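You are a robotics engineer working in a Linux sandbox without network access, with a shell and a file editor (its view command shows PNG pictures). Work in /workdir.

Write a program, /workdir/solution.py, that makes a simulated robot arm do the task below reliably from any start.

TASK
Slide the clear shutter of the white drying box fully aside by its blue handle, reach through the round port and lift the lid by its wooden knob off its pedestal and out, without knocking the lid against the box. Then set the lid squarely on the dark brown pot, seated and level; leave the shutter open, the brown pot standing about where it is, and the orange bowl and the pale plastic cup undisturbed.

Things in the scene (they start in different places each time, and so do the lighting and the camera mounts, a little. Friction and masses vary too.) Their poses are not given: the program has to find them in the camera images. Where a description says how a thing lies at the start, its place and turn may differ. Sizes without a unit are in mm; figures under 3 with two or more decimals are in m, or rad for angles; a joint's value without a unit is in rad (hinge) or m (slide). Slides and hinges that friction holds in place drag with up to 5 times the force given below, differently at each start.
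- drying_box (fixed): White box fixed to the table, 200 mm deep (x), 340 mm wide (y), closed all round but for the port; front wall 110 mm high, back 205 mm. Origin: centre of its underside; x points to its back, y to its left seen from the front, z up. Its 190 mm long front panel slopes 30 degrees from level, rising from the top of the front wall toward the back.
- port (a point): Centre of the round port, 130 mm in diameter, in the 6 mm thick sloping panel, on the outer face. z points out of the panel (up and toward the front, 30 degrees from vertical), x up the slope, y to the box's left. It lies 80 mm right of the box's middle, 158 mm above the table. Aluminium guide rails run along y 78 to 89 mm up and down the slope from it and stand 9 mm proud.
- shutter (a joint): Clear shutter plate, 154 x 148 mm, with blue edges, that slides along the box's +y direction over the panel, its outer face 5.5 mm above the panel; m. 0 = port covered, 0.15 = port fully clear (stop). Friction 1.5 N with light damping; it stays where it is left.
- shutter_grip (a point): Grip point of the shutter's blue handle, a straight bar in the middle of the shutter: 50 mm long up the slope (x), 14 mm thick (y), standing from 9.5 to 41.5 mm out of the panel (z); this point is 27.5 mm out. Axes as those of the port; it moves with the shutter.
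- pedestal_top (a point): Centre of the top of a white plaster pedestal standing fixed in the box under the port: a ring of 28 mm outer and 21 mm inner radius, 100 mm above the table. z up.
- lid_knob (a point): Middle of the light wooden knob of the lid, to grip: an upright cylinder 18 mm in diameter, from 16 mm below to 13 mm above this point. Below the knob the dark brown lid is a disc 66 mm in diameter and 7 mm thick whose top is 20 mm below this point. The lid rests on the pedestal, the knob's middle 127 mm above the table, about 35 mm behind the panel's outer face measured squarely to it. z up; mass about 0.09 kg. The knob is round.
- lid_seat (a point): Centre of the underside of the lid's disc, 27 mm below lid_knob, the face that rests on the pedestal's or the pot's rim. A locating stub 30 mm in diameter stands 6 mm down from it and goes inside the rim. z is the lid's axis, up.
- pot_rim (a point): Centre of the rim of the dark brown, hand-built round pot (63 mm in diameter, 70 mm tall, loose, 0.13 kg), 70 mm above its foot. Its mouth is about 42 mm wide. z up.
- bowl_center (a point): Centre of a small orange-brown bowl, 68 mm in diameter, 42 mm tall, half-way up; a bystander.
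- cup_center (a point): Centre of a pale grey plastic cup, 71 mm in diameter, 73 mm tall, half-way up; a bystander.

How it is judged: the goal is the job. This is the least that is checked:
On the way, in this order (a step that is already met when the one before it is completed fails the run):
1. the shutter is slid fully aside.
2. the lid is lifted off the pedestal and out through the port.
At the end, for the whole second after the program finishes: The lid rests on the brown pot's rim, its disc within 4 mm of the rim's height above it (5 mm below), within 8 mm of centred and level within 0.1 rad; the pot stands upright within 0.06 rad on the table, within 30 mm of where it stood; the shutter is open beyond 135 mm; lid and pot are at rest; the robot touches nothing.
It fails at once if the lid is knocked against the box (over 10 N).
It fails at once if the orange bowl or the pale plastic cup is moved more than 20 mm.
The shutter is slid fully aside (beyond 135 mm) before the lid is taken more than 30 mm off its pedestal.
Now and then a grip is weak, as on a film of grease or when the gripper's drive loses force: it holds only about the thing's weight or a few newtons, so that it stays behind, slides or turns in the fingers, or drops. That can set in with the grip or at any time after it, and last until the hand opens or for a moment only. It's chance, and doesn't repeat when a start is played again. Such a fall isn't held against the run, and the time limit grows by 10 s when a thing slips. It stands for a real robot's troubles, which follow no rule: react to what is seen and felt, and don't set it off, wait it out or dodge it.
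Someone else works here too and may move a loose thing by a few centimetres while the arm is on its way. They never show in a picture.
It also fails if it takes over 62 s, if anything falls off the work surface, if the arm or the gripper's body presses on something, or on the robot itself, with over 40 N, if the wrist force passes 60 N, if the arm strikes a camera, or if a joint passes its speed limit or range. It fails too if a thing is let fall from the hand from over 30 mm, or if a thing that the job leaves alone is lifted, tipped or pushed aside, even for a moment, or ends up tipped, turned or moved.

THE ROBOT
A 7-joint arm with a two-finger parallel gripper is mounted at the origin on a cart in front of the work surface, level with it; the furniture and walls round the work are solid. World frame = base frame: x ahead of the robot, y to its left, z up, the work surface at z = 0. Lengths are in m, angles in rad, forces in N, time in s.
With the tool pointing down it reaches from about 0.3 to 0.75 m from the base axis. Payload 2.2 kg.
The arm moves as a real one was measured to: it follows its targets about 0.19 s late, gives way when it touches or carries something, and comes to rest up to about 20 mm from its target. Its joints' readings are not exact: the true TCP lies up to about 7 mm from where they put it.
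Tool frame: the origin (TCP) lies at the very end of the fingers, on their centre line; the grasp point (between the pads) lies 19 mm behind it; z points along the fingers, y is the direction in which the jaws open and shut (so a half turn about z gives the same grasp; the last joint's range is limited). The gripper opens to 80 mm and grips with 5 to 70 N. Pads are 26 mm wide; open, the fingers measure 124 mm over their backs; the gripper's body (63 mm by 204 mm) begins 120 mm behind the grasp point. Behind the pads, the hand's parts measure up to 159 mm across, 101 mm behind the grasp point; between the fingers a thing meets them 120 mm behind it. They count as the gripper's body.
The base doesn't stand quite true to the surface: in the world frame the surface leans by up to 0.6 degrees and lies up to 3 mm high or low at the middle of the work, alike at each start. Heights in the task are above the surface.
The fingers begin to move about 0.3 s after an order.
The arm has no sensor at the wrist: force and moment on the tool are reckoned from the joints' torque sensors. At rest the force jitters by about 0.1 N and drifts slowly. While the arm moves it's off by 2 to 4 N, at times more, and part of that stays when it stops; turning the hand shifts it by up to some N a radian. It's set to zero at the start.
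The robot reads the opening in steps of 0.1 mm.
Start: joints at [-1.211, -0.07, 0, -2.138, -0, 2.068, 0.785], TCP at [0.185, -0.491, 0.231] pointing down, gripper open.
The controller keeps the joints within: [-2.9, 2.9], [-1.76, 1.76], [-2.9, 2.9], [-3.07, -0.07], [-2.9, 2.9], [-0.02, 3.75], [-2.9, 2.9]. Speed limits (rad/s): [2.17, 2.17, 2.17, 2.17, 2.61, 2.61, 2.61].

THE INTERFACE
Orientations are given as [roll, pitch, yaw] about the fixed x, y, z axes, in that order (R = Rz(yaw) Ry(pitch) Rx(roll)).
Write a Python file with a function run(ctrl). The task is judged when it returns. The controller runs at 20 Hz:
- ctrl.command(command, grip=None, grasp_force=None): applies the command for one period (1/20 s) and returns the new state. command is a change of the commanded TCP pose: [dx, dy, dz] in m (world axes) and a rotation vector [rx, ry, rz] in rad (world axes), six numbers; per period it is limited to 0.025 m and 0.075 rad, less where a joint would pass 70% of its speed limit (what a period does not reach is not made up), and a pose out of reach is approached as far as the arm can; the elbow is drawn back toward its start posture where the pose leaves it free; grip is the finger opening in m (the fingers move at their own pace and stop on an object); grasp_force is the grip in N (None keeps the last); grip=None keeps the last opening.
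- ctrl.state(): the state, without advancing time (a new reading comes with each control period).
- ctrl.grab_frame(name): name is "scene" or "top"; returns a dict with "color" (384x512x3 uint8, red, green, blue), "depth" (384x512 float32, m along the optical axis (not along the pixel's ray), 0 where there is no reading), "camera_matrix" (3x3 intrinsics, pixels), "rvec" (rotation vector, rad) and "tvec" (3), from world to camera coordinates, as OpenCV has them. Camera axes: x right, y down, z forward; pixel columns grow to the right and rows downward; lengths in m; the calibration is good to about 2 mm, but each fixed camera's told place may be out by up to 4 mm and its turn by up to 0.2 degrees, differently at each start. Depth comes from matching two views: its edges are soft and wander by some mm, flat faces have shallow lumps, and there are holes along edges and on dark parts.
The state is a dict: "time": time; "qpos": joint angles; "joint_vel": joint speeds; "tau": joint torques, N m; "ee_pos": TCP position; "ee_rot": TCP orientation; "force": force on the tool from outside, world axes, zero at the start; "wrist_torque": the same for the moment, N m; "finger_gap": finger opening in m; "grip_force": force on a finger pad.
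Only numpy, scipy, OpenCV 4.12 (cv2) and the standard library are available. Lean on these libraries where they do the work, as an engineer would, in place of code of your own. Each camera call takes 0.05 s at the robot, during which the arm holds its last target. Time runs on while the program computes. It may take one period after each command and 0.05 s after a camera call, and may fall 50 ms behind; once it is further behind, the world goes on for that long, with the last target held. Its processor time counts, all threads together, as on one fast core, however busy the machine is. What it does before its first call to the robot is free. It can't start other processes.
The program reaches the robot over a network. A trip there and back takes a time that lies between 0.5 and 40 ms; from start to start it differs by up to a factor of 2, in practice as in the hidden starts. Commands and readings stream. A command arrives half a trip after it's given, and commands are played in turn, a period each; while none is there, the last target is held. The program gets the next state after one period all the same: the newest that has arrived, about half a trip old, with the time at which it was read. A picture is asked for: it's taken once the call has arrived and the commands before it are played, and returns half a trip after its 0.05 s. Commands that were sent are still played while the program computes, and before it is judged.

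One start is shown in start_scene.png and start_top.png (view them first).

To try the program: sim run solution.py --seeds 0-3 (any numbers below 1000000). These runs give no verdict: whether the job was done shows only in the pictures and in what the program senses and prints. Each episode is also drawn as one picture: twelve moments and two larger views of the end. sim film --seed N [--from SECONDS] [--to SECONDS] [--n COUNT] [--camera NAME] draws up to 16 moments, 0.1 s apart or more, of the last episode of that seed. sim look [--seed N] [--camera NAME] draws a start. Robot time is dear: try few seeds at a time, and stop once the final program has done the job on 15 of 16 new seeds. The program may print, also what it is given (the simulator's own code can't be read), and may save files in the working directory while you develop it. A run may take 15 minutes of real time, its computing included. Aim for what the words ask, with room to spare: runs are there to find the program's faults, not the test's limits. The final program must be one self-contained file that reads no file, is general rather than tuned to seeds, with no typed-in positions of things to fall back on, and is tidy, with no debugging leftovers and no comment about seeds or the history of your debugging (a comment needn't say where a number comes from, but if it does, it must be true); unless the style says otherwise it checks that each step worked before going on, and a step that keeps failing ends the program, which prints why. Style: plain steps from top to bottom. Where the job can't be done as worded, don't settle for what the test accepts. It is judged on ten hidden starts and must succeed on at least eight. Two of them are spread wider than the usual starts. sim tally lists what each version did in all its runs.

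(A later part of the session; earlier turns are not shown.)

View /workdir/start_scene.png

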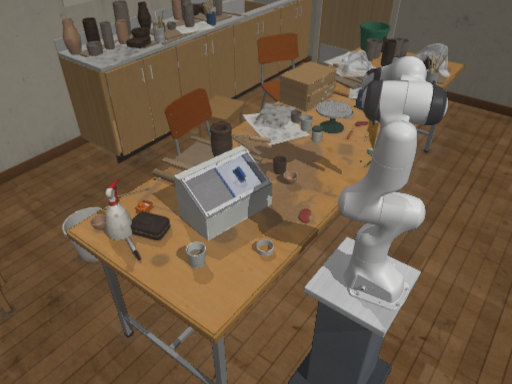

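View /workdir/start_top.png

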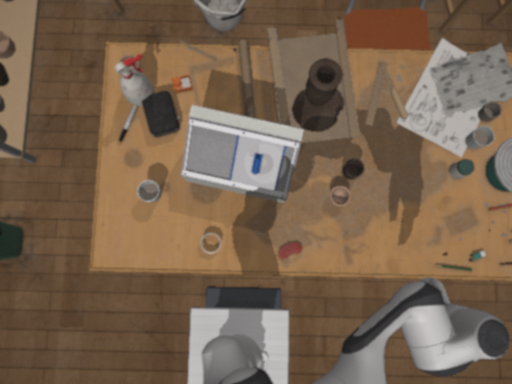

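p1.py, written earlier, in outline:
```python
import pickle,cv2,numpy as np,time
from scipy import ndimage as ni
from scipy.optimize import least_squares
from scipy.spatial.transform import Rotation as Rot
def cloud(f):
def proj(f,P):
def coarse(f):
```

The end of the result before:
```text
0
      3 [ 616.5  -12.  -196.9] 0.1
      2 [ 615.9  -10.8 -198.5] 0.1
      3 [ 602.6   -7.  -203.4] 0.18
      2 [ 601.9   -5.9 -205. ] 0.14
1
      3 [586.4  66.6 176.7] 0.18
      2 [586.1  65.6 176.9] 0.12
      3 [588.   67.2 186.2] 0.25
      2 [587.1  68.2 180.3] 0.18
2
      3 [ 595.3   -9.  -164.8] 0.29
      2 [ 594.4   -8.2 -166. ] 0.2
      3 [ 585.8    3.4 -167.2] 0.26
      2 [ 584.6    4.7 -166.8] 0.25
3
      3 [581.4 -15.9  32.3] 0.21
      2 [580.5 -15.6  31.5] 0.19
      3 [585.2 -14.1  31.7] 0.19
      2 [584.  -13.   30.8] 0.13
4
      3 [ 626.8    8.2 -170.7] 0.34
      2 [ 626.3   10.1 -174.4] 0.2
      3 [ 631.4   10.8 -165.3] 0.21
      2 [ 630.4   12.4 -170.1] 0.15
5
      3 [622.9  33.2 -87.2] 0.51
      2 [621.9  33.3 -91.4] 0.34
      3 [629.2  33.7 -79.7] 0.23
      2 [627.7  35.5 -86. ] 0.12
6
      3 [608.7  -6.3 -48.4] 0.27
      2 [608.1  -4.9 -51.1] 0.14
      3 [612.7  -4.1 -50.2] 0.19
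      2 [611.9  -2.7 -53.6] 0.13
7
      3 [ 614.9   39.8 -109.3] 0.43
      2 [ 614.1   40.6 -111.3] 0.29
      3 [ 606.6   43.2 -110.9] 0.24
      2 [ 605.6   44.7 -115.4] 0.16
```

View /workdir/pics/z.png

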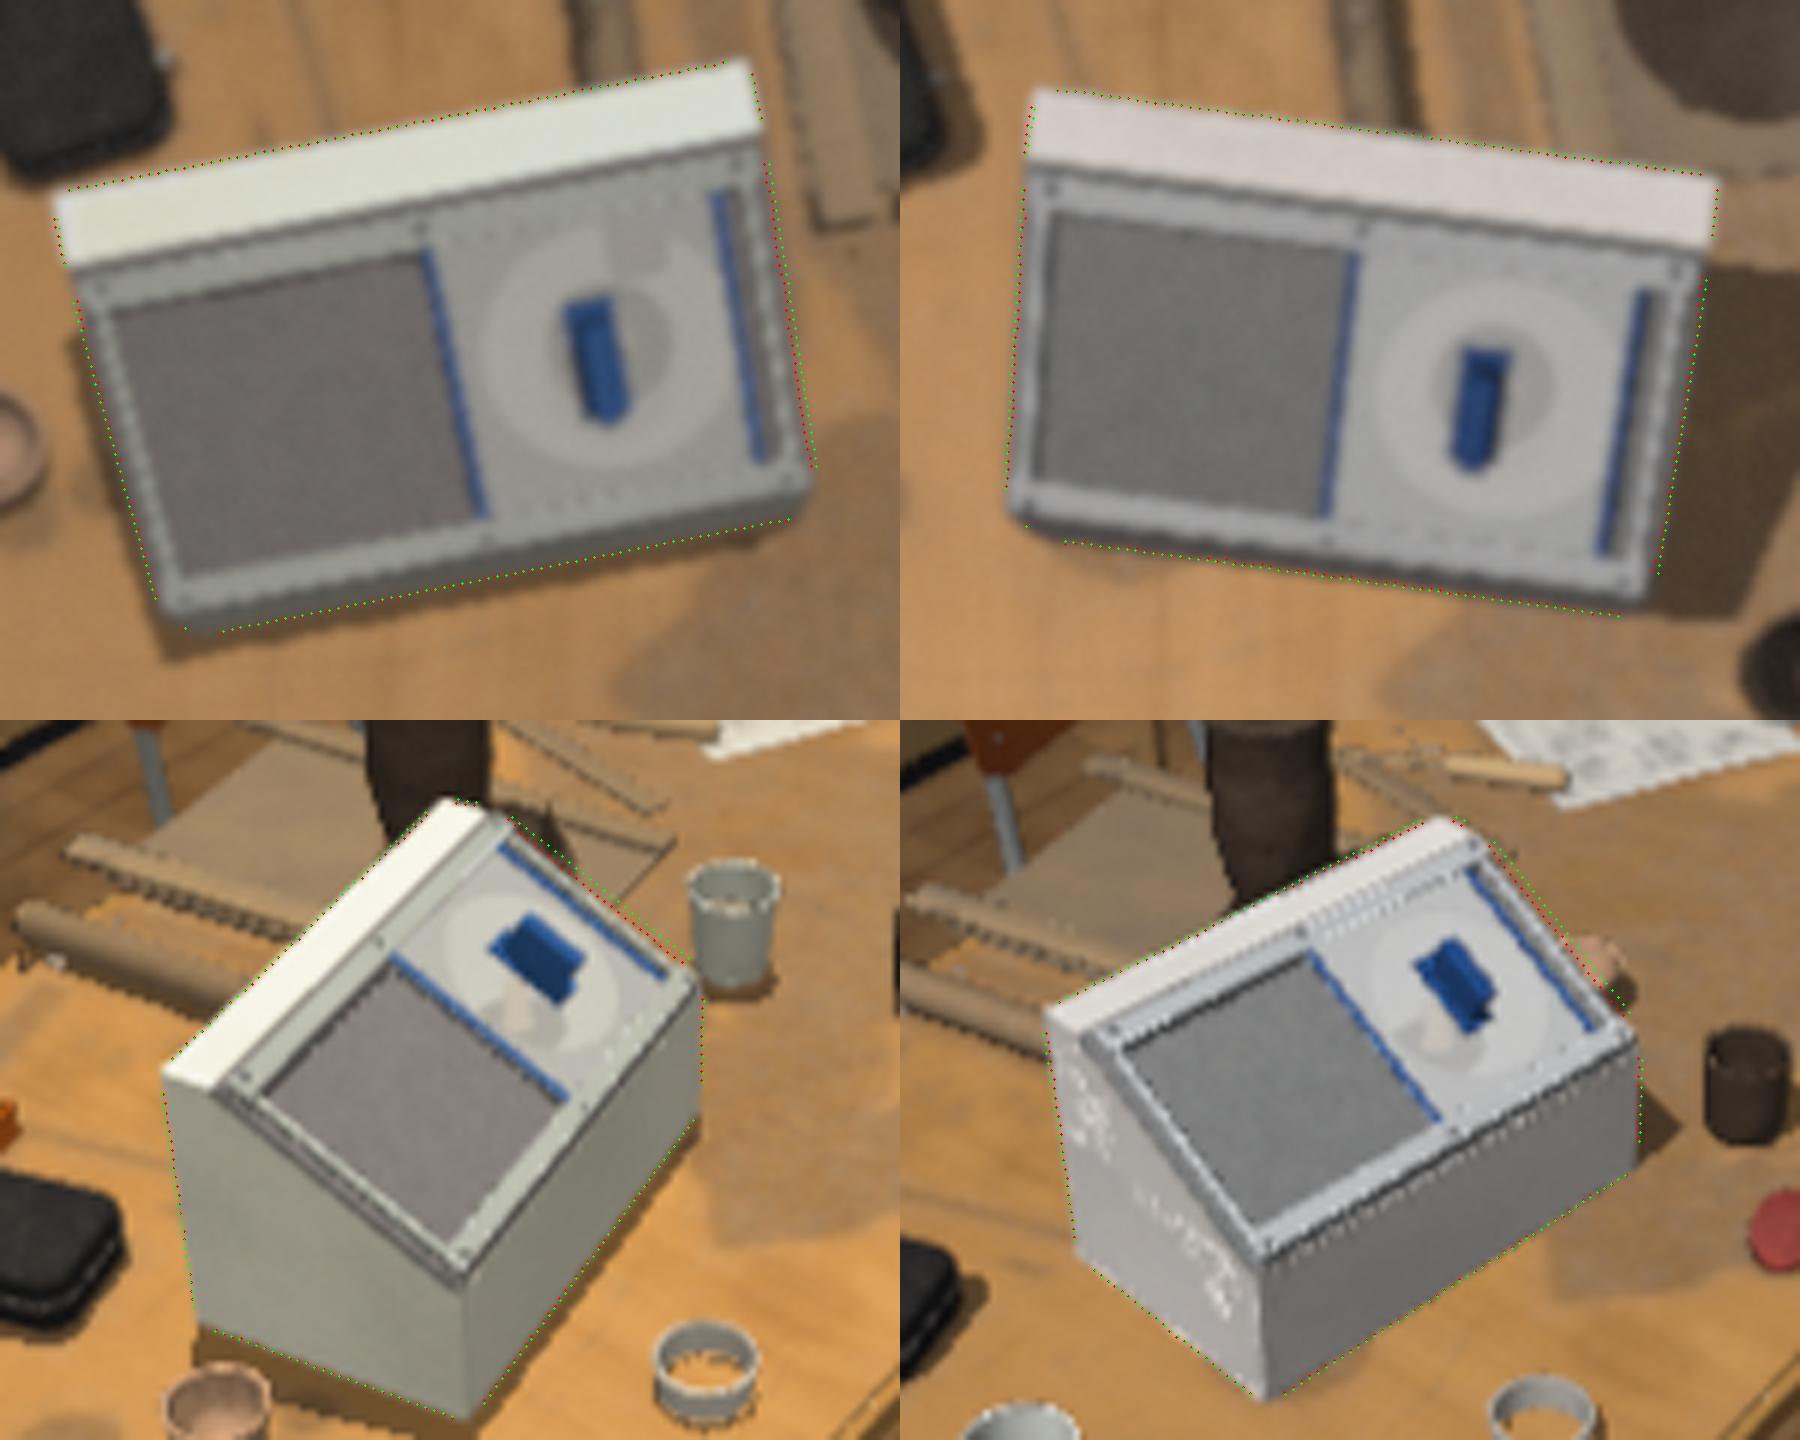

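```bash
cd /workdir; cat > ex.py <<'E'
import numpy as np, pickle
from scipy.spatial.transform import Rotation as Rot
def run(ctrl):
    s=ctrl.state();L=[];F={}
    S=dict(p=s['ee_pos'].copy(),R=Rot.from_euler('xyz',s['ee_rot']),s=s,tag='')
    def step(p,R,**k):
        s=ctrl.command(np.r_[p-S['p'],(R*S['R'].inv()).as_rotvec()],**k);S.update(p=p,R=R,s=s);L.append(dict(s,cmd=p,cR=R.as_rotvec(),tag=S['tag']));return s
    def wait(t,**k):
        for _ in range(int(t*20)): step(S['p'],S['R'],**k)
    def move(p,R,T):
        p0,R0=S['p'],S['R'];w=(R*R0.inv()).as_rotvec();n=int(T*20)
        for i in range(1,n+1):
            a=i/n;a=a*a*(3-2*a);step(p0+a*(p-p0),Rot.from_rotvec(a*w)*R0)
    def fix(p,R,T=1.2):
        wait(.3)
        for _ in range(int(T*20)):
            s=S['s'];step(S['p']+.12*(p-s['ee_pos']),Rot.from_rotvec(.12*(R*Rot.from_euler('xyz',s['ee_rot']).inv()).as_rotvec())*S['R'])
    def snap(n): F[n]=dict(top=ctrl.grab_frame('top'),scene=ctrl.grab_frame('scene'),s=S['s'])
    def tag(t): S['tag']=t
    Y=Rot.from_euler('z',.178);B=lambda *p:Y.apply(p)+[.5865,.0665,0];R=Y*Rot.from_euler('x',np.pi)
    tag('go');move(np.array([.35,-.35,.3]),Rot.from_euler('xyz',[np.pi,0,-.6]),1.5);wait(.05,grip=.045)
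    move(B(-.03,-.07,.26),R,2);tag('rest');wait(1);snap('a');tag('fix');fix(B(-.03,-.07,.26),R)
    tag('down');move(S['p']-[0,0,.08],S['R'],1.2);tag('fix');fix(B(-.03,-.07,.18),R,.6);snap('b')
    tag('grip');wait(1.2,grip=0,grasp_force=25)
    tag('slide');f0=S['s']['force']
    for i in range(70):
        s=step(S['p']+Y.apply([0,.003,0]),S['R'])
        if Y.inv().apply(s['force']-f0)[1]<-15:break
    wait(.3);snap('c');tag('open');move(S['p']-Y.apply([0,.012,0]),S['R'],.3);wait(.8,grip=.045)
    tag('up');move(S['p']+[0,0,.07],S['R'],.8);wait(.05,grip=0);move(B(.082,-.08,.235),S['R'],1.2);fix(B(.082,-.08,.225),R,.8);snap('d')
    tag('touch');f0=S['s']['force']
    for i in range(50):
        s=step(S['p']-[0,0,.001],S['R'])
        if (s['force']-f0)[2]>9:break
    wait(.4);snap('e');tag('up');move(S['p']+[0,0,.04],S['R'],.6);wait(.05,grip=.04)
    move(B(0,-.08,.22),S['R'],1);fix(B(0,-.08,.22),R,.8);snap('f')
    tag('down');move(S['p']-[0,0,.1],S['R'],1.5);fix(B(0,-.08,.117),R,.8);snap('g')
    tag('grip');wait(1.2,grip=0,grasp_force=30);tag('lift');move(S['p']+[0,0,.015],S['R'],.6)
    move(S['p']+Y.apply([-.03,0,.06]),S['R'],1);move(S['p']+[0,0,.07],S['R'],1);wait(.5);snap('h')
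    tag('carry');move(np.array([.45,-.35,.25]),S['R'],2.5);wait(.4);snap('i');move(np.array([.45,-.35,.13]),S['R'],1.5);fix(np.array([.45,-.35,.13]),R);snap('j')
    R2=Rot.from_euler('xyz',[np.pi,0,-1.25]);tag('turn');move(S['p'],R2,1.6);fix(np.array([.45,-.35,.13]),R2);snap('k')
    tag('small')
    for d in ([.004,0,0],[0,.004,0],[0,0,0]): fix(np.array([.45,-.35,.13])+d,R2)
    move(S['p']+[-.08,0,0],S['R'],1);wait(.5);snap('l')
    pickle.dump((L,F),open('data/ex.pkl','wb'))
E
sim run ex.py --seeds 1; ls pics
cat > v2.py <<'E'
from p1 import *
L,F=pickle.load(open('data/ex.pkl','rb'))
np.set_printoptions(suppress=True,precision=1,linewidth=200,floatmode='fixed')
Y=Rot.from_euler('z',.178).inv()
for i,s in enumerate(L):
    if i%(2 if s['tag'] in('touch',) else 4)==0: print(s['tag'],'%.2f'%s['time'],Y.apply(s['ee_pos']-[.5865,.0665,0])*1e3,Y.apply(s['cmd']-s['ee_pos'])*1e3,((Rot.from_rotvec(s['cR'])*Rot.from_euler('xyz',s['ee_rot']).inv()).as_rotvec()*1e3).astype(int),Y.apply(s['force']),'%.1f %.0f'%(s['finger_gap']*1e3,s['grip_force']))
rows=[]
for n in('top','scene'):
    ims=[]
    for k,d in F.items():
        f=d[n];c=proj(f,d['s']['ee_pos']).astype(int)-[55,55]
        ims.append(cv2.resize(f['color'][c[1]:c[1]+110,c[0]:c[0]+110,::-1],None,fx=3,fy=3,interpolation=cv2.INTER_CUBIC))
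    rows+=[np.hstack(ims[:6]),np.hstack(ims[6:])]
cv2.imwrite('pics/z.png',np.vstack([rows[i] for i in(0,2,1,3)]))
E
python3 v2.py
```

View /workdir/pics/z.png

```text
seed 1: ran (47.48 s)
  peaks (forces smoothed over 0.04 s; joint_speed as a share of its limit): {'wrist_N': 21.01, 'joint_speed': 0.51}
seed 1 drawn, picture: /workdir/pics/film_9_1.png
1 run
film_9_1.png
m_scene.png
m_top.png
z.png
go 0.03 [-494.4 -476.5  228.8] [0.6 0.4 0.2] [0 0 1] [-0.0 -0.1  0.1] 80.4 0
go 0.23 [-494.1 -476.4  228.8] [13.7  8.0  5.3] [ 0  0 44] [-0.6 -0.2 -0.0] 80.4 0
go 0.43 [-483.8 -474.5  229.2] [30.1 21.5 14.9] [  0   0 106] [-1.0  1.5 -0.5] 80.4 0
go 0.63 [-456.4 -465.1  236.2] [37.3 32.1 21.1] [  2  -1 141] [ 0.9 -0.0 -0.5] 80.4 0
go 0.83 [-421.1 -446.0  250.4] [39.3 34.6 21.1] [  6  -5 153] [ 0.9  1.7 -0.8] 80.4 0
go 1.03 [-384.3 -423.5  265.7] [37.2 32.0 18.9] [ 12  -8 145] [0.6 0.6 1.8] 80.4 0
go 1.23 [-350.3 -400.3  277.3] [29.9 24.2 17.4] [ 16  -7 118] [1.4 2.4 1.0] 80.4 0
go 1.43 [-323.7 -382.7  287.1] [16.6 14.3 12.7] [19 -6 72] [1.7 2.2 0.9] 80.4 0
go 1.63 [-309.0 -374.3  293.1] [4.5 8.4 6.6] [20 -5 29] [2.8 2.4 0.8] 80.4 0
go 1.83 [-305.6 -372.0  293.8] [15.9 22.0  3.7] [20 -5 55] [0.4 1.1 0.2] 80.3 0
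go 2.03 [-292.8 -362.0  293.5] [29.5 40.5  0.2] [17 -4 94] [1.6 1.7 1.2] 63.9 0
go 2.23 [-264.8 -335.6  290.6] [36.2 51.5 -1.9] [ 11  -5 121] [ 2.1  0.8 -0.5] 46.4 0
go 2.43 [-230.4 -295.6  286.2] [41.5 54.3 -3.2] [  6 -11 134] [ 1.1  3.2 -0.2] 45.1 0
go 2.63 [-194.8 -249.2  282.6] [47.2 52.5 -5.6] [  5 -17 137] [ 1.5  3.5 -0.4] 45.1 0
go 2.83 [-159.2 -202.2  278.2] [51.3 48.2 -6.9] [ 13 -13 130] [ 1.5  4.2 -0.6] 45.1 0
go 3.03 [-123.0 -156.7  271.0] [49.8 40.1 -4.8] [  9  -9 113] [3.0 3.8 0.6] 45.1 0
go 3.23 [ -88.2 -116.2  265.9] [41.4 28.1 -3.4] [-4 -5 90] [ 2.8  3.7 -0.3] 45.1 0
go 3.43 [-60.9 -87.3 261.6] [28.9 15.1 -1.3] [-9 -6 52] [1.9 4.9 0.5] 45.1 0
rest 3.63 [-42.8 -70.0 258.2] [12.8  0.0  1.8] [-11  -7   8] [ 3.8  4.8 -1.4] 45.1 0
rest 3.83 [-36.4 -65.5 256.7] [ 6.4 -4.5  3.3] [-13  -7  -3] [ 2.6  6.0 -2.7] 45.1 0
rest 4.03 [-35.9 -67.5 257.2] [ 5.9 -2.5  2.8] [-13  -5   0] [ 2.1  6.0 -1.9] 45.1 0
rest 4.23 [-35.8 -67.9 257.3] [ 5.8 -2.1  2.7] [-12  -5   0] [ 2.2  6.1 -2.1] 45.1 0
rest 4.43 [-35.7 -67.7 257.2] [ 5.7 -2.3  2.8] [-11  -5   0] [ 2.0  6.4 -2.3] 45.1 0
fix 4.82 [-35.7 -67.8 257.2] [ 5.7 -2.2  2.8] [-10  -5   0] [ 2.0  6.6 -2.3] 45.1 0
fix 5.02 [-35.7 -68.0 257.2] [ 5.7 -2.0  2.8] [-10  -5   0] [ 1.9  6.2 -2.1] 45.1 0
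fix 5.22 [-35.6 -68.2 257.3] [ 8.4 -2.7  4.1] [-15  -8   0] [ 2.0  6.4 -1.9] 45.1 0
fix 5.42 [-33.9 -68.2 258.8] [ 9.1 -3.6  3.7] [-18  -6  -1] [ 1.9  6.0 -1.3] 45.1 0
fix 5.62 [-31.3 -69.0 260.1] [ 7.9 -3.6  2.6] [-18  -3  -6] [ 1.0  5.9 -1.0] 45.1 0
fix 5.82 [-29.3 -69.8 260.3] [ 6.1 -3.1  2.3] [-17  -1  -9] [ 0.8  5.3 -0.6] 45.1 0
fix 6.02 [-28.4 -70.3 259.9] [ 4.7 -2.6  2.6] [-16   0  -9] [ 0.4  5.7 -0.4] 45.1 0
fix 6.22 [-28.3 -70.4 259.7] [ 3.8 -2.3  2.9] [-15   1  -8] [ 0.2  5.6 -0.3] 45.1 0
down 6.42 [-28.3 -70.5 259.6] [ 3.8 -2.2 -2.9] [-15   1  -7] [-0.0  5.7 -0.2] 45.1 0
down 6.62 [-28.6 -70.4 257.3] [  4.1  -2.3 -15.4] [-15  -3  -6] [1.1 5.6 0.3] 45.1 0
down 6.82 [-27.9 -70.4 246.2] [  3.4  -2.3 -23.6] [-16  -9  -6] [2.3 5.7 0.9] 45.1 0
down 7.02 [-27.2 -70.6 226.2] [  2.7  -2.1 -22.9] [-17 -11  -5] [4.1 4.0 1.1] 45.1 0
down 7.22 [-27.3 -70.6 205.8] [  2.8  -2.1 -17.2] [-17 -13  -5] [2.0 3.6 0.6] 45.1 0
down 7.42 [-27.6 -70.5 190.0] [ 3.1 -2.3 -7.4] [-17 -14  -5] [0.8 3.4 0.8] 45.1 0
fix 7.62 [-28.0 -70.4 182.4] [ 3.5 -2.3  0.2] [-17 -15  -5] [0.6 4.5 0.5] 45.1 0
fix 7.82 [-27.8 -70.5 182.1] [ 2.8 -2.0  0.1] [-16 -18  -5] [1.3 3.9 1.3] 45.1 0
fix 8.02 [-27.0 -70.8 181.8] [ 0.8 -1.5 -0.7] [-15 -21  -4] [1.6 3.4 1.6] 45.1 0
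fix 8.22 [-26.6 -70.9 179.6] [-1.2 -1.0  1.0] [-14 -21  -3] [1.9 4.1 1.5] 45.1 0
grip 8.60 [-27.3 -70.8 176.2] [-1.2 -0.9  4.6] [-13 -19  -3] [1.3 4.0 1.9] 45.1 0
grip 8.80 [-27.4 -70.9 176.5] [-1.1 -0.8  4.3] [-13 -19  -3] [1.2 4.1 1.8] 45.1 0
grip 9.00 [-27.4 -71.0 176.6] [-1.1 -0.7  4.1] [-12 -18  -3] [1.1 4.0 2.0] 33.4 0
grip 9.20 [-27.5 -77.9 176.6] [-1.0  6.2  4.1] [ -5 -14   1] [ 2.4 -0.2  1.3] 13.6 5
grip 9.40 [-27.5 -78.1 176.6] [-1.0  6.4  4.2] [ -4 -14   0] [1.7 1.2 1.6] 12.3 25
grip 9.60 [-27.5 -78.1 176.6] [-1.0  6.4  4.2] [ -3 -14   0] [1.7 1.2 2.0] 12.3 25
slide 9.80 [-27.6 -78.1 176.6] [-1.0 12.4  4.2] [ -3 -14   0] [1.4 1.2 2.1] 12.3 25
slide 10.00 [-27.5 -77.5 176.6] [-1.0 23.8  4.2] [ -1 -14  -1] [ 1.1 -2.0  1.4] 12.3 25
slide 10.20 [-27.5 -69.7 176.6] [-1.0 28.0  4.1] [  0 -15  -3] [ 2.8 -3.1  1.4] 12.3 25
slide 10.40 [-27.5 -57.2 176.7] [-1.0 27.5  4.1] [  0 -15  -4] [ 2.3 -2.9  0.8] 12.3 25
slide 10.60 [-27.5 -45.5 176.8] [-1.0 27.8  4.0] [  0 -15  -3] [ 3.5 -1.6  0.1] 12.3 25
slide 10.80 [-27.5 -34.3 176.9] [-1.0 28.6  3.9] [  1 -16  -3] [ 3.3 -2.8  0.5] 12.3 25
slide 11.00 [-27.5 -22.5 177.0] [-1.0 28.8  3.8] [  1 -16  -3] [ 3.7 -2.1 -0.4] 12.3 25
slide 11.20 [-27.5 -10.4 177.1] [-1.0 28.8  3.7] [  1 -16  -3] [ 3.0 -2.4 -0.2] 12.3 25
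slide 11.40 [-27.5   1.6 177.1] [-1.0 28.7  3.6] [  2 -16  -3] [ 3.0 -2.8  0.1] 12.3 25
slide 11.60 [-27.5  13.5 177.2] [-1.0 28.8  3.5] [  2 -16  -3] [ 2.9 -2.5 -0.1] 12.3 25
slide 11.80 [-27.5  25.5 177.3] [-1.0 28.8  3.5] [  3 -15  -3] [ 1.4 -3.0 -1.0] 12.3 25
slide 12.00 [-27.5  37.5 177.4] [-1.0 28.8  3.3] [  3 -15  -2] [ 1.8 -4.0 -0.3] 12.3 25
slide 12.20 [-27.6  49.5 177.5] [-0.9 28.8  3.3] [  3 -14  -2] [ 3.2 -3.2 -0.1] 12.3 25
slide 12.40 [-27.6  61.5 177.6] [-0.9 28.9  3.2] [  3 -13  -3] [ 3.0 -3.3  0.6] 12.3 25
slide 12.60 [-27.5  64.9 177.7] [-1.0 37.5  3.1] [15 -9 -1] [ 2.8 -7.8  0.6] 12.4 25
slide 12.80 [-27.5  65.1 177.8] [-1.1 49.2  3.0] [26 -6  1] [  2.6 -11.9  -0.1] 12.6 25
slide 13.00 [-27.4  65.3 177.8] [-1.2 55.0  3.0] [38 -2  4] [  2.7 -17.1  -0.3] 12.8 25
slide 13.20 [-27.3  65.3 177.7] [-1.2 55.0  3.0] [46  0  6] [  2.3 -17.7  -0.1] 13.0 25
open 13.57 [-27.3  65.2 177.7] [-1.2 46.2  3.1] [47  0  6] [  2.2 -16.3   0.4] 13.0 25
open 13.78 [-27.3  64.9 177.7] [-1.2 43.4  3.1] [47  0  7] [  1.8 -11.9   1.0] 12.8 25
open 13.97 [-27.3  64.9 177.7] [-1.2 43.4  3.1] [48  0  7] [  1.8 -12.0   1.3] 12.8 25
open 14.18 [-27.5  70.1 177.3] [-1.1 38.2  3.5] [47  0  0] [ 4.8 -5.9 -1.7] 24.6 5
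open 14.38 [-27.5  79.3 176.9] [-1.0 29.0  3.9] [42  1 -8] [ 4.4 -5.1 -2.9] 43.1 5
up 14.57 [-27.5  80.2 176.8] [-1.0 28.1  7.0] [41  1 -9] [ 4.0 -4.0 -2.5] 45.1 4
up 14.78 [-27.4  80.3 177.0] [-1.2 28.0 26.0] [41  1 -8] [ 3.1 -4.1 -4.0] 45.1 4
up 14.97 [-27.3  80.4 179.7] [-1.2 27.9 48.9] [39  0 -5] [ 1.7 -3.7 -7.6] 45.1 4
up 15.18 [-27.7  81.7 201.2] [-0.8 26.6 46.6] [41 -5 -2] [ 1.2 -3.3 -4.3] 45.1 3
up 15.38 [-24.0  98.8 236.8] [-4.0  8.5 13.9] [16 12 -7] [2.6 3.7 0.7] 45.1 0
up 15.57 [-24.4 103.5 248.6] [  8.3 -16.3   0.4] [ 12  19 -12] [ 2.8  3.9 -0.6] 45.1 0
up 15.78 [-20.8  89.1 247.1] [ 27.2 -40.4  -1.3] [13 17  2] [ 0.6  6.1 -1.3] 33.4 0
up 15.97 [ -2.5  52.0 245.4] [ 36.1 -49.6  -3.5] [15 21  7] [-0.4  4.9 -0.0] 13.5 0
up 16.18 [ 23.0   3.7 241.5] [ 36.2 -45.0  -3.3] [17 22 11] [0.9 4.3 0.3] 0.5 0
up 16.38 [ 48.2 -41.2 236.9] [ 29.1 -30.7  -1.3] [17 19 12] [1.4 2.5 0.1] 0.4 0
up 16.57 [ 68.1 -73.7 232.8] [13.9 -6.3  2.2] [18 16 13] [1.9 4.2 0.4] 0.4 0
up 16.77 [ 78.3 -85.8 230.0] [3.7 5.8 5.0] [19 13 13] [1.0 3.9 0.7] 0.4 0
up 16.98 [ 80.1 -85.9 230.7] [2.7 8.1 2.5] [32 23 19] [0.2 4.3 0.7] 0.4 0
up 17.18 [ 79.3 -83.4 231.2] [ 4.6  8.1 -1.0] [40 27 21] [0.9 4.8 1.2] 0.4 0
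up 17.38 [ 80.2 -80.1 228.4] [ 5.0  5.7 -0.7] [38 22 18] [1.5 4.4 0.4] 0.4 0
up 17.57 [ 81.8 -79.4 224.7] [3.9 4.9 2.0] [33 15 14] [1.4 4.7 0.7] 0.4 0
touch 17.86 [ 83.4 -80.3 223.1] [2.3 5.7 2.7] [27 12 13] [1.7 5.6 0.8] 0.4 0
touch 17.96 [ 83.6 -80.3 223.3] [2.2 5.7 0.5] [26 12 12] [1.4 5.6 0.6] 0.4 0
touch 18.06 [ 83.6 -80.0 223.1] [ 2.1  5.4 -1.3] [26 12 12] [1.6 5.5 0.8] 0.4 0
touch 18.16 [ 83.5 -79.7 222.1] [ 2.2  5.0 -2.4] [25 11 12] [1.5 4.9 1.2] 0.4 0
touch 18.26 [ 83.3 -79.4 220.5] [ 2.4  4.8 -2.7] [25  8 11] [2.0 4.2 1.3] 0.4 0
touch 18.36 [ 83.0 -79.2 218.6] [ 2.7  4.6 -2.8] [24  5 11] [1.5 4.2 1.6] 0.4 0
touch 18.46 [ 82.7 -79.1 216.7] [ 3.1  4.5 -2.9] [24  3 11] [0.9 3.9 1.5] 0.4 0
touch 18.56 [ 82.4 -79.0 214.9] [ 3.3  4.4 -3.1] [23  0 11] [1.1 4.0 1.0] 0.4 0
touch 18.66 [ 82.1 -78.9 213.2] [ 3.6  4.2 -3.4] [23 -1 11] [1.7 3.8 1.4] 0.4 0
touch 18.76 [ 81.8 -78.7 211.6] [ 3.9  4.1 -3.8] [22 -4 11] [2.0 3.2 0.8] 0.4 0
touch 18.86 [ 81.6 -78.5 210.0] [ 4.1  3.9 -4.2] [21 -6 11] [2.0 3.2 1.1] 0.4 0
touch 18.96 [ 81.3 -78.4 208.3] [ 4.4  3.8 -4.6] [21 -9 11] [2.3 2.3 1.4] 0.4 0
touch 19.06 [ 81.4 -78.4 207.8] [ 4.3  3.8 -6.1] [21 -9 11] [1.4 2.5 4.2] 0.4 1
touch 19.16 [ 81.4 -78.4 207.8] [ 4.3  3.8 -8.1] [20 -9 11] [1.3 2.3 4.4] 0.4 2
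touch 19.26 [ 81.4 -78.4 207.8] [  4.3   3.8 -10.0] [20 -9 11] [1.1 2.1 5.0] 0.4 2
touch 19.36 [ 81.4 -78.4 207.6] [  4.3   3.8 -11.9] [19 -9 11] [0.9 2.4 6.2] 0.4 3
touch 19.46 [ 81.4 -78.4 207.5] [  4.3   3.8 -13.7] [19 -8 11] [0.6 2.2 7.4] 0.4 3
touch 19.56 [ 81.5 -78.4 207.4] [  4.3   3.8 -15.6] [18 -8 11] [-0.1  2.2  8.7] 0.4 4
touch 19.66 [ 81.5 -78.4 207.3] [  4.2   3.8 -17.5] [18 -8 11] [-0.7  2.2 10.1] 0.4 5
touch 19.76 [ 81.5 -78.4 207.2] [  4.2   3.8 -17.4] [17 -8 11] [-1.2  2.3 11.2] 0.4 5
touch 19.86 [ 81.5 -78.4 207.1] [  4.2   3.8 -17.4] [17 -8 12] [-1.3  2.1 11.6] 0.4 5
touch 19.96 [ 81.5 -78.4 207.1] [  4.2   3.8 -17.4] [17 -8 12] [-1.5  2.2 11.8] 0.4 5
touch 20.06 [ 81.5 -78.4 207.1] [  4.2   3.8 -17.4] [16 -8 12] [-1.5  2.2 11.8] 0.4 5
up 20.34 [ 81.5 -78.4 207.1] [  4.2   3.8 -14.4] [16 -8 12] [-1.5  2.2 11.8] 0.4 5
up 20.54 [ 81.5 -78.4 207.4] [4.2 3.8 2.4] [16 -8 12] [-0.9  1.8  8.7] 0.4 4
up 20.74 [ 82.2 -78.3 208.6] [ 3.5  3.7 18.2] [15 -6 12] [1.1 1.4 0.9] 0.4 0
up 20.94 [ 87.3 -78.0 216.2] [-2.2  3.4 13.4] [14  6 10] [ 1.4  2.7 -0.5] 0.4 0
up 21.14 [ 89.0 -78.3 222.8] [-16.6   2.8   5.4] [13 12 10] [ 1.9  1.8 -0.7] 0.4 0
up 21.34 [ 82.9 -79.8 222.5] [-33.7   2.9   3.1] [13  5 13] [3.1 3.0 0.1] 12.1 0
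up 21.54 [ 61.2 -81.6 220.3] [-37.0   3.1   2.5] [ 12 -13  14] [3.8 4.2 0.7] 32.0 0
up 21.74 [ 36.3 -83.3 219.1] [-31.1   3.6   1.5] [ 11 -17  14] [2.4 4.3 0.1] 39.8 0
up 21.94 [ 13.8 -83.5 217.8] [-13.8   3.5   2.2] [  9 -19  13] [ 1.4  3.8 -0.1] 40.0 0
up 22.14 [  2.3 -82.6 217.4] [-2.3  2.6  2.6] [  9 -18  13] [ 2.2  4.0 -0.7] 40.0 0
up 22.34 [  0.5 -82.3 216.9] [-0.9  3.1  4.0] [  1 -30  12] [ 2.6  3.8 -0.2] 40.0 0
up 22.54 [  2.0 -82.1 216.3] [-2.9  4.1  6.3] [ -8 -34  11] [2.1 3.8 0.3] 40.0 0
up 22.74 [  2.1 -79.7 217.7] [-4.0  2.3  6.4] [-18 -29   6] [ 2.3  4.0 -0.0] 40.0 0
up 22.94 [  0.5 -78.3 220.0] [-3.2  0.4  4.8] [-24 -22  -1] [3.1 4.8 0.7] 40.0 0
down 23.32 [ -1.7 -79.1 221.1] [-1.0  1.0  1.0] [-16 -18  -4] [2.6 5.3 0.9] 40.0 0
down 23.52 [ -1.8 -79.2 219.3] [-0.9  1.1 -8.3] [-15 -16  -4] [2.8 5.6 1.6] 40.0 0
down 23.73 [ -3.2 -79.0 211.6] [  0.5   0.9 -17.3] [-15 -14  -3] [2.8 5.0 1.2] 40.0 0
down 23.93 [ -5.5 -78.6 197.8] [  2.8   0.5 -23.0] [-15 -12  -3] [3.1 4.2 0.5] 40.0 0
down 24.12 [ -6.3 -78.6 178.5] [  3.6   0.5 -23.2] [-14 -11  -3] [1.9 3.6 0.1] 40.0 0
down 24.32 [ -6.5 -78.8 158.1] [  3.7   0.7 -19.4] [-14 -12  -3] [1.6 4.7 1.0] 40.0 0
down 24.52 [ -6.6 -78.9 140.5] [  3.9   0.8 -12.9] [-13 -13  -3] [ 2.3  4.8 -0.4] 40.0 0
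down 24.73 [ -6.8 -78.9 128.6] [ 4.0  0.8 -3.7] [-13 -14  -2] [2.5 5.0 0.6] 40.0 0
down 24.93 [ -6.7 -79.0 124.4] [4.0 0.9 0.4] [-13 -15  -2] [2.4 4.5 0.5] 40.0 0
down 25.12 [ -6.5 -79.0 124.5] [ 6.2  0.6 -2.3] [-15 -11  -6] [2.4 4.4 0.8] 40.0 0
down 25.32 [ -6.6 -79.0 123.5] [ 9.4  0.1 -4.9] [-15  -8  -8] [2.9 4.5 1.2] 40.0 0
down 25.52 [ -6.6 -78.7 119.5] [12.6 -0.7 -3.3] [-15  -9  -6] [2.6 4.4 0.5] 40.0 0
down 25.73 [ -4.1 -78.8 116.2] [12.9 -1.3 -0.6] [-14 -10  -4] [3.3 4.7 0.3] 40.0 0
grip 26.11 [  1.7 -79.9 114.9] [ 7.6 -0.3  0.8] [-13  -7  -3] [ 2.9  4.1 -0.3] 40.0 0
grip 26.31 [  2.0 -80.0 115.0] [ 7.3 -0.2  0.8] [-13  -6  -3] [ 2.8  4.3 -0.4] 39.8 0
grip 26.51 [  2.0 -80.1 115.0] [ 7.3 -0.1  0.7] [-13  -6  -3] [ 2.7  4.3 -0.6] 23.4 0
grip 26.71 [  2.4 -81.6 115.4] [6.9 1.4 0.3] [-9 -5 -4] [ 2.5  3.2 -0.5] 14.9 30
grip 26.91 [  2.3 -81.6 115.2] [7.0 1.4 0.5] [-9 -6 -4] [2.6 2.8 0.1] 14.9 30
grip 27.11 [  2.3 -81.6 115.2] [7.0 1.4 0.5] [-9 -6 -4] [2.5 2.8 0.1] 14.9 30
lift 27.31 [  2.3 -81.6 115.2] [7.0 1.4 2.9] [-9 -6 -4] [ 2.6  2.8 -0.1] 14.9 30
lift 27.51 [  2.5 -81.6 115.4] [6.8 1.4 9.7] [-9 -5 -4] [ 2.3  3.2 -1.2] 14.9 30
lift 27.71 [  5.0 -82.1 117.6] [ 4.3  1.9 12.8] [-9  0 -4] [ 2.8  4.2 -1.0] 14.9 30
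lift 27.91 [  8.6 -82.7 121.0] [-1.1  2.5 13.4] [-9  6 -4] [ 2.9  5.0 -1.5] 14.9 30
lift 28.11 [  9.7 -82.8 123.6] [-8.9  2.6 24.0] [-9  8 -4] [ 3.4  4.6 -1.6] 14.9 30
lift 28.31 [  6.8 -82.2 133.9] [-14.8   2.0  31.3] [-9  6 -4] [ 4.1  4.2 -2.3] 14.9 30
lift 28.51 [  2.2 -81.2 153.6] [-18.2   1.0  27.8] [-9  6 -4] [ 3.0  2.9 -1.0] 14.9 30
lift 28.71 [ -4.7 -79.8 172.5] [-15.7  -0.4  17.8] [-9  7 -4] [ 2.4  4.0 -2.8] 14.9 30
lift 28.91 [-10.5 -78.7 183.8] [-10.1  -1.6  11.2] [-10   8  -4] [ 3.1  4.4 -2.7] 14.9 30
lift 29.11 [-12.9 -78.2 187.4] [-7.8 -2.0 23.0] [-10   7  -4] [ 4.4  5.2 -3.5] 14.9 30
lift 29.31 [-16.0 -77.6 196.5] [-4.7 -2.6 34.4] [-10   4  -4] [ 2.1  5.2 -2.9] 14.9 30
lift 29.51 [-16.9 -77.4 217.5] [-3.8 -2.8 32.3] [-10   5  -3] [ 2.7  5.0 -0.7] 14.9 30
lift 29.71 [-16.9 -77.4 238.9] [-3.7 -2.8 21.3] [-10   8  -3] [ 2.8  3.4 -0.7] 14.9 30
lift 29.91 [-16.8 -77.4 251.4] [-3.9 -2.8  9.3] [-10   9  -3] [ 2.2  3.5 -1.8] 14.9 30
lift 30.11 [-16.8 -77.5 253.0] [-3.9 -2.7  7.8] [-10   9  -3] [ 1.4  3.6 -1.4] 14.9 30
carry 30.49 [-17.0 -77.5 252.9] [-3.9 -3.0  7.8] [-10   9  -3] [ 1.9  4.0 -2.1] 14.9 30
carry 30.69 [-17.1 -77.8 252.9] [ -8.9 -10.9   7.5] [-10   8  -2] [ 2.0  4.5 -1.9] 14.9 30
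carry 30.89 [-18.6 -83.6 252.8] [-18.1 -22.7   7.0] [-10   7   6] [ 2.7  5.0 -1.3] 14.9 30
carry 31.09 [ -25.0 -101.3  252.5] [-27.1 -30.2   6.5] [-9  5 13] [ 3.0  4.9 -1.6] 14.9 30
carry 31.29 [ -40.2 -127.7  251.8] [-30.8 -34.4   6.0] [-8  0 15] [ 2.4  3.1 -0.8] 14.9 30
carry 31.49 [ -60.5 -158.8  251.6] [-31.6 -37.9   5.0] [-8 -5 16] [ 2.0  3.0 -1.4] 14.9 30
carry 31.69 [ -83.4 -192.8  251.1] [-31.0 -40.2   4.2] [-10  -9  17] [ 1.6  5.6 -2.5] 14.9 30
carry 31.89 [-107.5 -228.7  250.2] [-29.2 -40.7   3.8] [-13 -13  18] [ 1.9  5.8 -1.6] 14.9 30
carry 32.09 [-131.5 -264.6  249.3] [-26.4 -39.2   3.6] [-15 -15  18] [ 1.6  4.3 -1.4] 14.9 30
carry 32.29 [-155.1 -298.1  249.3] [-21.6 -36.5   2.5] [-15 -14  17] [ 2.3  3.5 -0.4] 14.9 30
carry 32.49 [-177.3 -326.8  249.4] [-14.7 -32.9   1.5] [-13 -11  16] [ 1.4  5.7 -0.4] 14.9 30
carry 32.69 [-195.9 -350.0  248.0] [ -7.0 -27.2   2.3] [-11 -10  14] [0.8 4.2 0.2] 14.9 30
carry 32.89 [-207.7 -368.1  247.0] [ -0.1 -17.3   3.0] [ -8 -11  13] [ 1.5  3.8 -0.5] 14.9 30
carry 33.09 [-213.5 -378.7  246.2] [ 5.4 -7.0  3.8] [ -6 -13  13] [ 0.7  3.8 -0.5] 14.9 30
carry 33.29 [-214.2 -381.0  245.9] [ 6.1 -4.8  4.1] [ -5 -13  13] [ 0.8  4.0 -0.1] 14.9 30
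carry 33.67 [-213.3 -380.4  246.1] [ 5.2 -5.4  0.6] [ -5 -13  11] [ 0.4  3.9 -0.6] 14.9 30
carry 33.88 [-213.1 -380.6  244.9] [  5.0  -5.2 -11.4] [ -5 -13  11] [ 0.1  4.1 -0.3] 14.9 30
carry 34.08 [-211.4 -383.1  236.2] [  3.3  -2.6 -22.7] [ -3 -14  11] [1.6 3.0 0.0] 14.9 30
carry 34.27 [-211.0 -384.4  216.2] [  2.9  -1.3 -26.2] [ -1 -16  11] [1.4 3.3 1.0] 14.9 30
carry 34.48 [-211.5 -384.8  192.1] [  3.4  -1.0 -25.5] [  0 -19  10] [1.3 3.1 0.7] 14.9 30
carry 34.67 [-212.2 -384.9  168.3] [  4.1  -0.8 -21.7] [  2 -21   9] [1.4 3.7 0.5] 14.9 30
carry 34.88 [-212.8 -384.9  147.6] [  4.7  -0.8 -14.2] [  3 -23   8] [ 3.5  3.9 -0.9] 14.9 30
carry 35.08 [-213.0 -384.8  133.1] [ 4.9 -0.9 -3.1] [  3 -24   8] [ 2.1  4.1 -0.2] 14.9 30
carry 35.27 [-212.9 -384.8  127.9] [ 4.8 -0.9  2.1] [  2 -25   8] [2.1 4.7 0.7] 14.9 30
carry 35.48 [-212.6 -384.9  127.9] [ 6.2 -1.1  2.8] [  7 -28  12] [1.6 4.7 0.9] 14.9 30
carry 35.67 [-211.9 -384.3  127.8] [ 7.6 -2.2  4.0] [ 10 -30  14] [1.5 4.5 0.5] 14.9 30
carry 35.88 [-211.1 -383.7  127.7] [ 8.5 -3.7  5.1] [  7 -28  12] [1.2 4.8 0.8] 14.9 30
carry 36.08 [-210.0 -384.1  128.7] [ 8.6 -4.2  5.1] [  5 -23  10] [1.3 4.7 0.8] 14.9 30
carry 36.27 [-208.3 -385.3  130.3] [ 7.6 -3.6  3.8] [  7 -17   8] [0.6 5.1 0.4] 14.9 30
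carry 36.48 [-207.2 -385.9  131.4] [ 6.3 -3.0  2.4] [  9 -11   7] [0.5 4.9 0.0] 14.9 30
turn 36.85 [-206.6 -386.3  130.9] [ 5.6 -2.6  2.7] [  8 -10 -28] [0.9 4.4 0.1] 14.9 30
turn 37.05 [-207.0 -386.8  130.7] [ 6.0 -2.2  2.9] [   8   -8 -150] [1.1 3.6 0.5] 14.9 30
turn 37.25 [-207.1 -386.9  130.7] [ 6.2 -2.0  2.9] [   6   -6 -249] [ 1.7  3.6 -1.2] 14.9 30
turn 37.45 [-207.1 -386.9  130.7] [ 6.1 -2.0  2.9] [   5   -3 -306] [ 3.3  3.1 -1.3] 14.9 30
turn 37.65 [-206.2 -386.1  130.7] [ 5.2 -2.8  2.9] [   3    0 -325] [ 2.4  2.1 -1.8] 14.9 30
turn 37.85 [-204.8 -385.4  130.6] [ 3.8 -3.5  3.0] [   4    2 -304] [ 0.9  2.9 -1.7] 14.9 30
turn 38.05 [-204.0 -385.6  130.2] [ 3.0 -3.3  3.4] [   5    4 -242] [ 1.8  2.5 -1.1] 14.9 30
turn 38.25 [-203.4 -386.1  129.9] [ 2.4 -2.8  3.7] [   6    4 -141] [ 2.6  1.0 -1.3] 14.9 30
turn 38.45 [-203.1 -386.5  129.6] [ 2.1 -2.5  4.0] [  6   4 -40] [ 2.1 -1.2 -1.8] 14.9 30
turn 38.65 [-203.0 -386.6  129.6] [ 1.3 -2.3  4.1] [  7   5 -18] [ 2.3 -0.4 -1.2] 14.9 30
turn 38.85 [-202.9 -386.6  129.6] [-1.1 -1.8  4.3] [ 11   7 -18] [ 2.4 -0.5 -1.0] 14.9 30
turn 39.05 [-203.6 -386.2  129.4] [-2.9 -1.9  4.7] [ 12   8 -16] [ 2.5 -0.4 -1.0] 14.9 30
turn 39.25 [-206.0 -386.7  129.0] [-2.3 -1.1  5.4] [ 12   6 -13] [ 2.6  0.5 -0.9] 14.9 30
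turn 39.45 [-208.4 -387.8  128.8] [-0.4  0.6  6.1] [11  3 -7] [ 1.8  0.5 -0.9] 14.9 30
turn 39.65 [-209.0 -387.9  128.7] [0.6 1.8 6.9] [11  2 -3] [ 2.2  0.7 -0.7] 14.9 30
small 40.03 [-207.4 -386.4  128.6] [-0.7  1.0  7.5] [ 9  2 -5] [ 1.4  0.5 -1.0] 14.9 30
small 40.23 [-207.3 -386.3  128.5] [-0.8  0.9  7.5] [ 8  2 -5] [ 1.0  0.6 -0.8] 14.9 30
small 40.43 [-207.3 -386.2  128.5] [0.2 0.7 8.1] [ 7  2 -4] [ 1.0  0.6 -1.0] 14.9 30
small 40.63 [-206.7 -385.7  128.5] [1.0 0.0 8.7] [ 5  3 -3] [ 1.1  0.5 -0.8] 14.9 30
small 40.83 [-205.0 -385.4  129.3] [ 0.3 -0.7  8.6] [ 4  5 -5] [ 1.1  1.1 -1.4] 14.9 30
small 41.03 [-203.7 -385.4  130.2] [-0.9 -1.2  7.9] [ 3  8 -7] [ 1.7  0.7 -1.1] 14.9 30
small 41.23 [-203.2 -385.6  130.7] [-1.7 -1.5  7.2] [ 1 10 -8] [ 1.6  0.9 -1.0] 14.9 30
small 41.43 [-203.3 -385.6  130.8] [-2.1 -2.0  6.7] [ 0 12 -7] [ 1.2  1.2 -1.0] 14.9 30
small 41.63 [-203.5 -385.6  130.8] [-2.0 -2.1  6.6] [ 0 12 -6] [ 1.4  1.0 -0.8] 14.9 30
small 41.83 [-203.6 -385.6  130.7] [-2.3 -1.6  6.6] [-1 12 -5] [ 1.2  1.1 -0.6] 14.9 30
small 42.03 [-203.7 -385.6  130.7] [-4.0  0.3  6.3] [-2 13 -5] [ 1.4  1.3 -0.7] 14.9 30
small 42.23 [-204.0 -385.5  130.6] [-5.4  2.0  6.0] [-2 12 -5] [ 1.2  1.0 -0.5] 14.9 30
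small 42.43 [-204.2 -385.4  130.5] [-6.9  3.6  5.8] [-2 10 -5] [ 1.3  1.1 -0.3] 14.9 30
small 42.63 [-204.8 -384.7  129.7] [-7.6  4.5  6.5] [-3  8 -5] [ 1.0  1.2 -0.4] 14.9 30
small 42.83 [-206.2 -383.3  128.2] [-7.3  4.2  8.4] [-6  3 -5] [ 0.3  0.4 -1.3] 14.9 30
small 43.03 [-207.5 -381.9  128.2] [-6.3  3.2  9.1] [-9  0 -5] [ 0.2  0.5 -1.3] 14.9 30
small 43.23 [-208.3 -380.9  129.5] [-5.5  2.2  7.8] [-8  1 -5] [-0.1  1.1 -1.3] 14.9 30
small 43.43 [-208.6 -380.5  130.0] [-5.0  0.0  7.4] [-10   0  -5] [ 0.1  1.1 -1.6] 14.9 30
small 43.63 [-209.2 -381.1  130.0] [-4.2 -1.9  7.4] [-12  -3  -4] [ 0.4  1.0 -1.8] 14.9 30
small 43.83 [-210.4 -382.1  130.0] [-2.2 -2.9  7.4] [-13  -5  -1] [ 1.1  0.8 -1.9] 14.9 30
small 44.03 [-211.1 -382.8  130.0] [-0.3 -3.8  7.4] [-15  -8   2] [ 0.5  0.4 -1.5] 14.9 30
small 44.23 [-211.1 -382.8  130.0] [ 1.3 -5.2  7.4] [-17 -11   4] [ 0.6  0.5 -1.5] 14.9 30
small 44.43 [-211.0 -382.6  130.0] [ 2.5 -6.8  7.5] [-19 -14   5] [ 0.5  0.7 -1.5] 14.9 30
small 44.63 [-210.4 -382.9  130.3] [-2.4 -6.0  7.1] [-18 -13   5] [ 0.7  0.4 -2.3] 14.9 30
small 44.83 [-211.7 -384.4  130.4] [-18.5  -1.5   7.0] [-17 -13   8] [ 1.1  0.4 -2.5] 14.9 30
small 45.03 [-222.7 -385.5  129.7] [-30.7   3.8   7.7] [-19 -16  15] [ 1.6 -0.4 -1.3] 14.9 30
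small 45.23 [-244.0 -382.6  129.4] [-30.6   4.7   8.0] [-21 -17  17] [ 0.6  0.1 -0.8] 14.9 30
small 45.43 [-266.4 -378.3  130.4] [-19.9   2.5   7.0] [-22 -16  17] [ 2.6  0.7 -0.8] 14.9 30
small 45.63 [-280.7 -374.2  131.5] [-6.1 -1.4  5.9] [-21 -15  17] [ 0.6  0.3 -1.9] 14.9 30
small 45.83 [-283.4 -372.2  132.1] [-3.4 -3.5  5.3] [-21 -13  17] [ 1.1 -0.9 -1.6] 14.9 30
```

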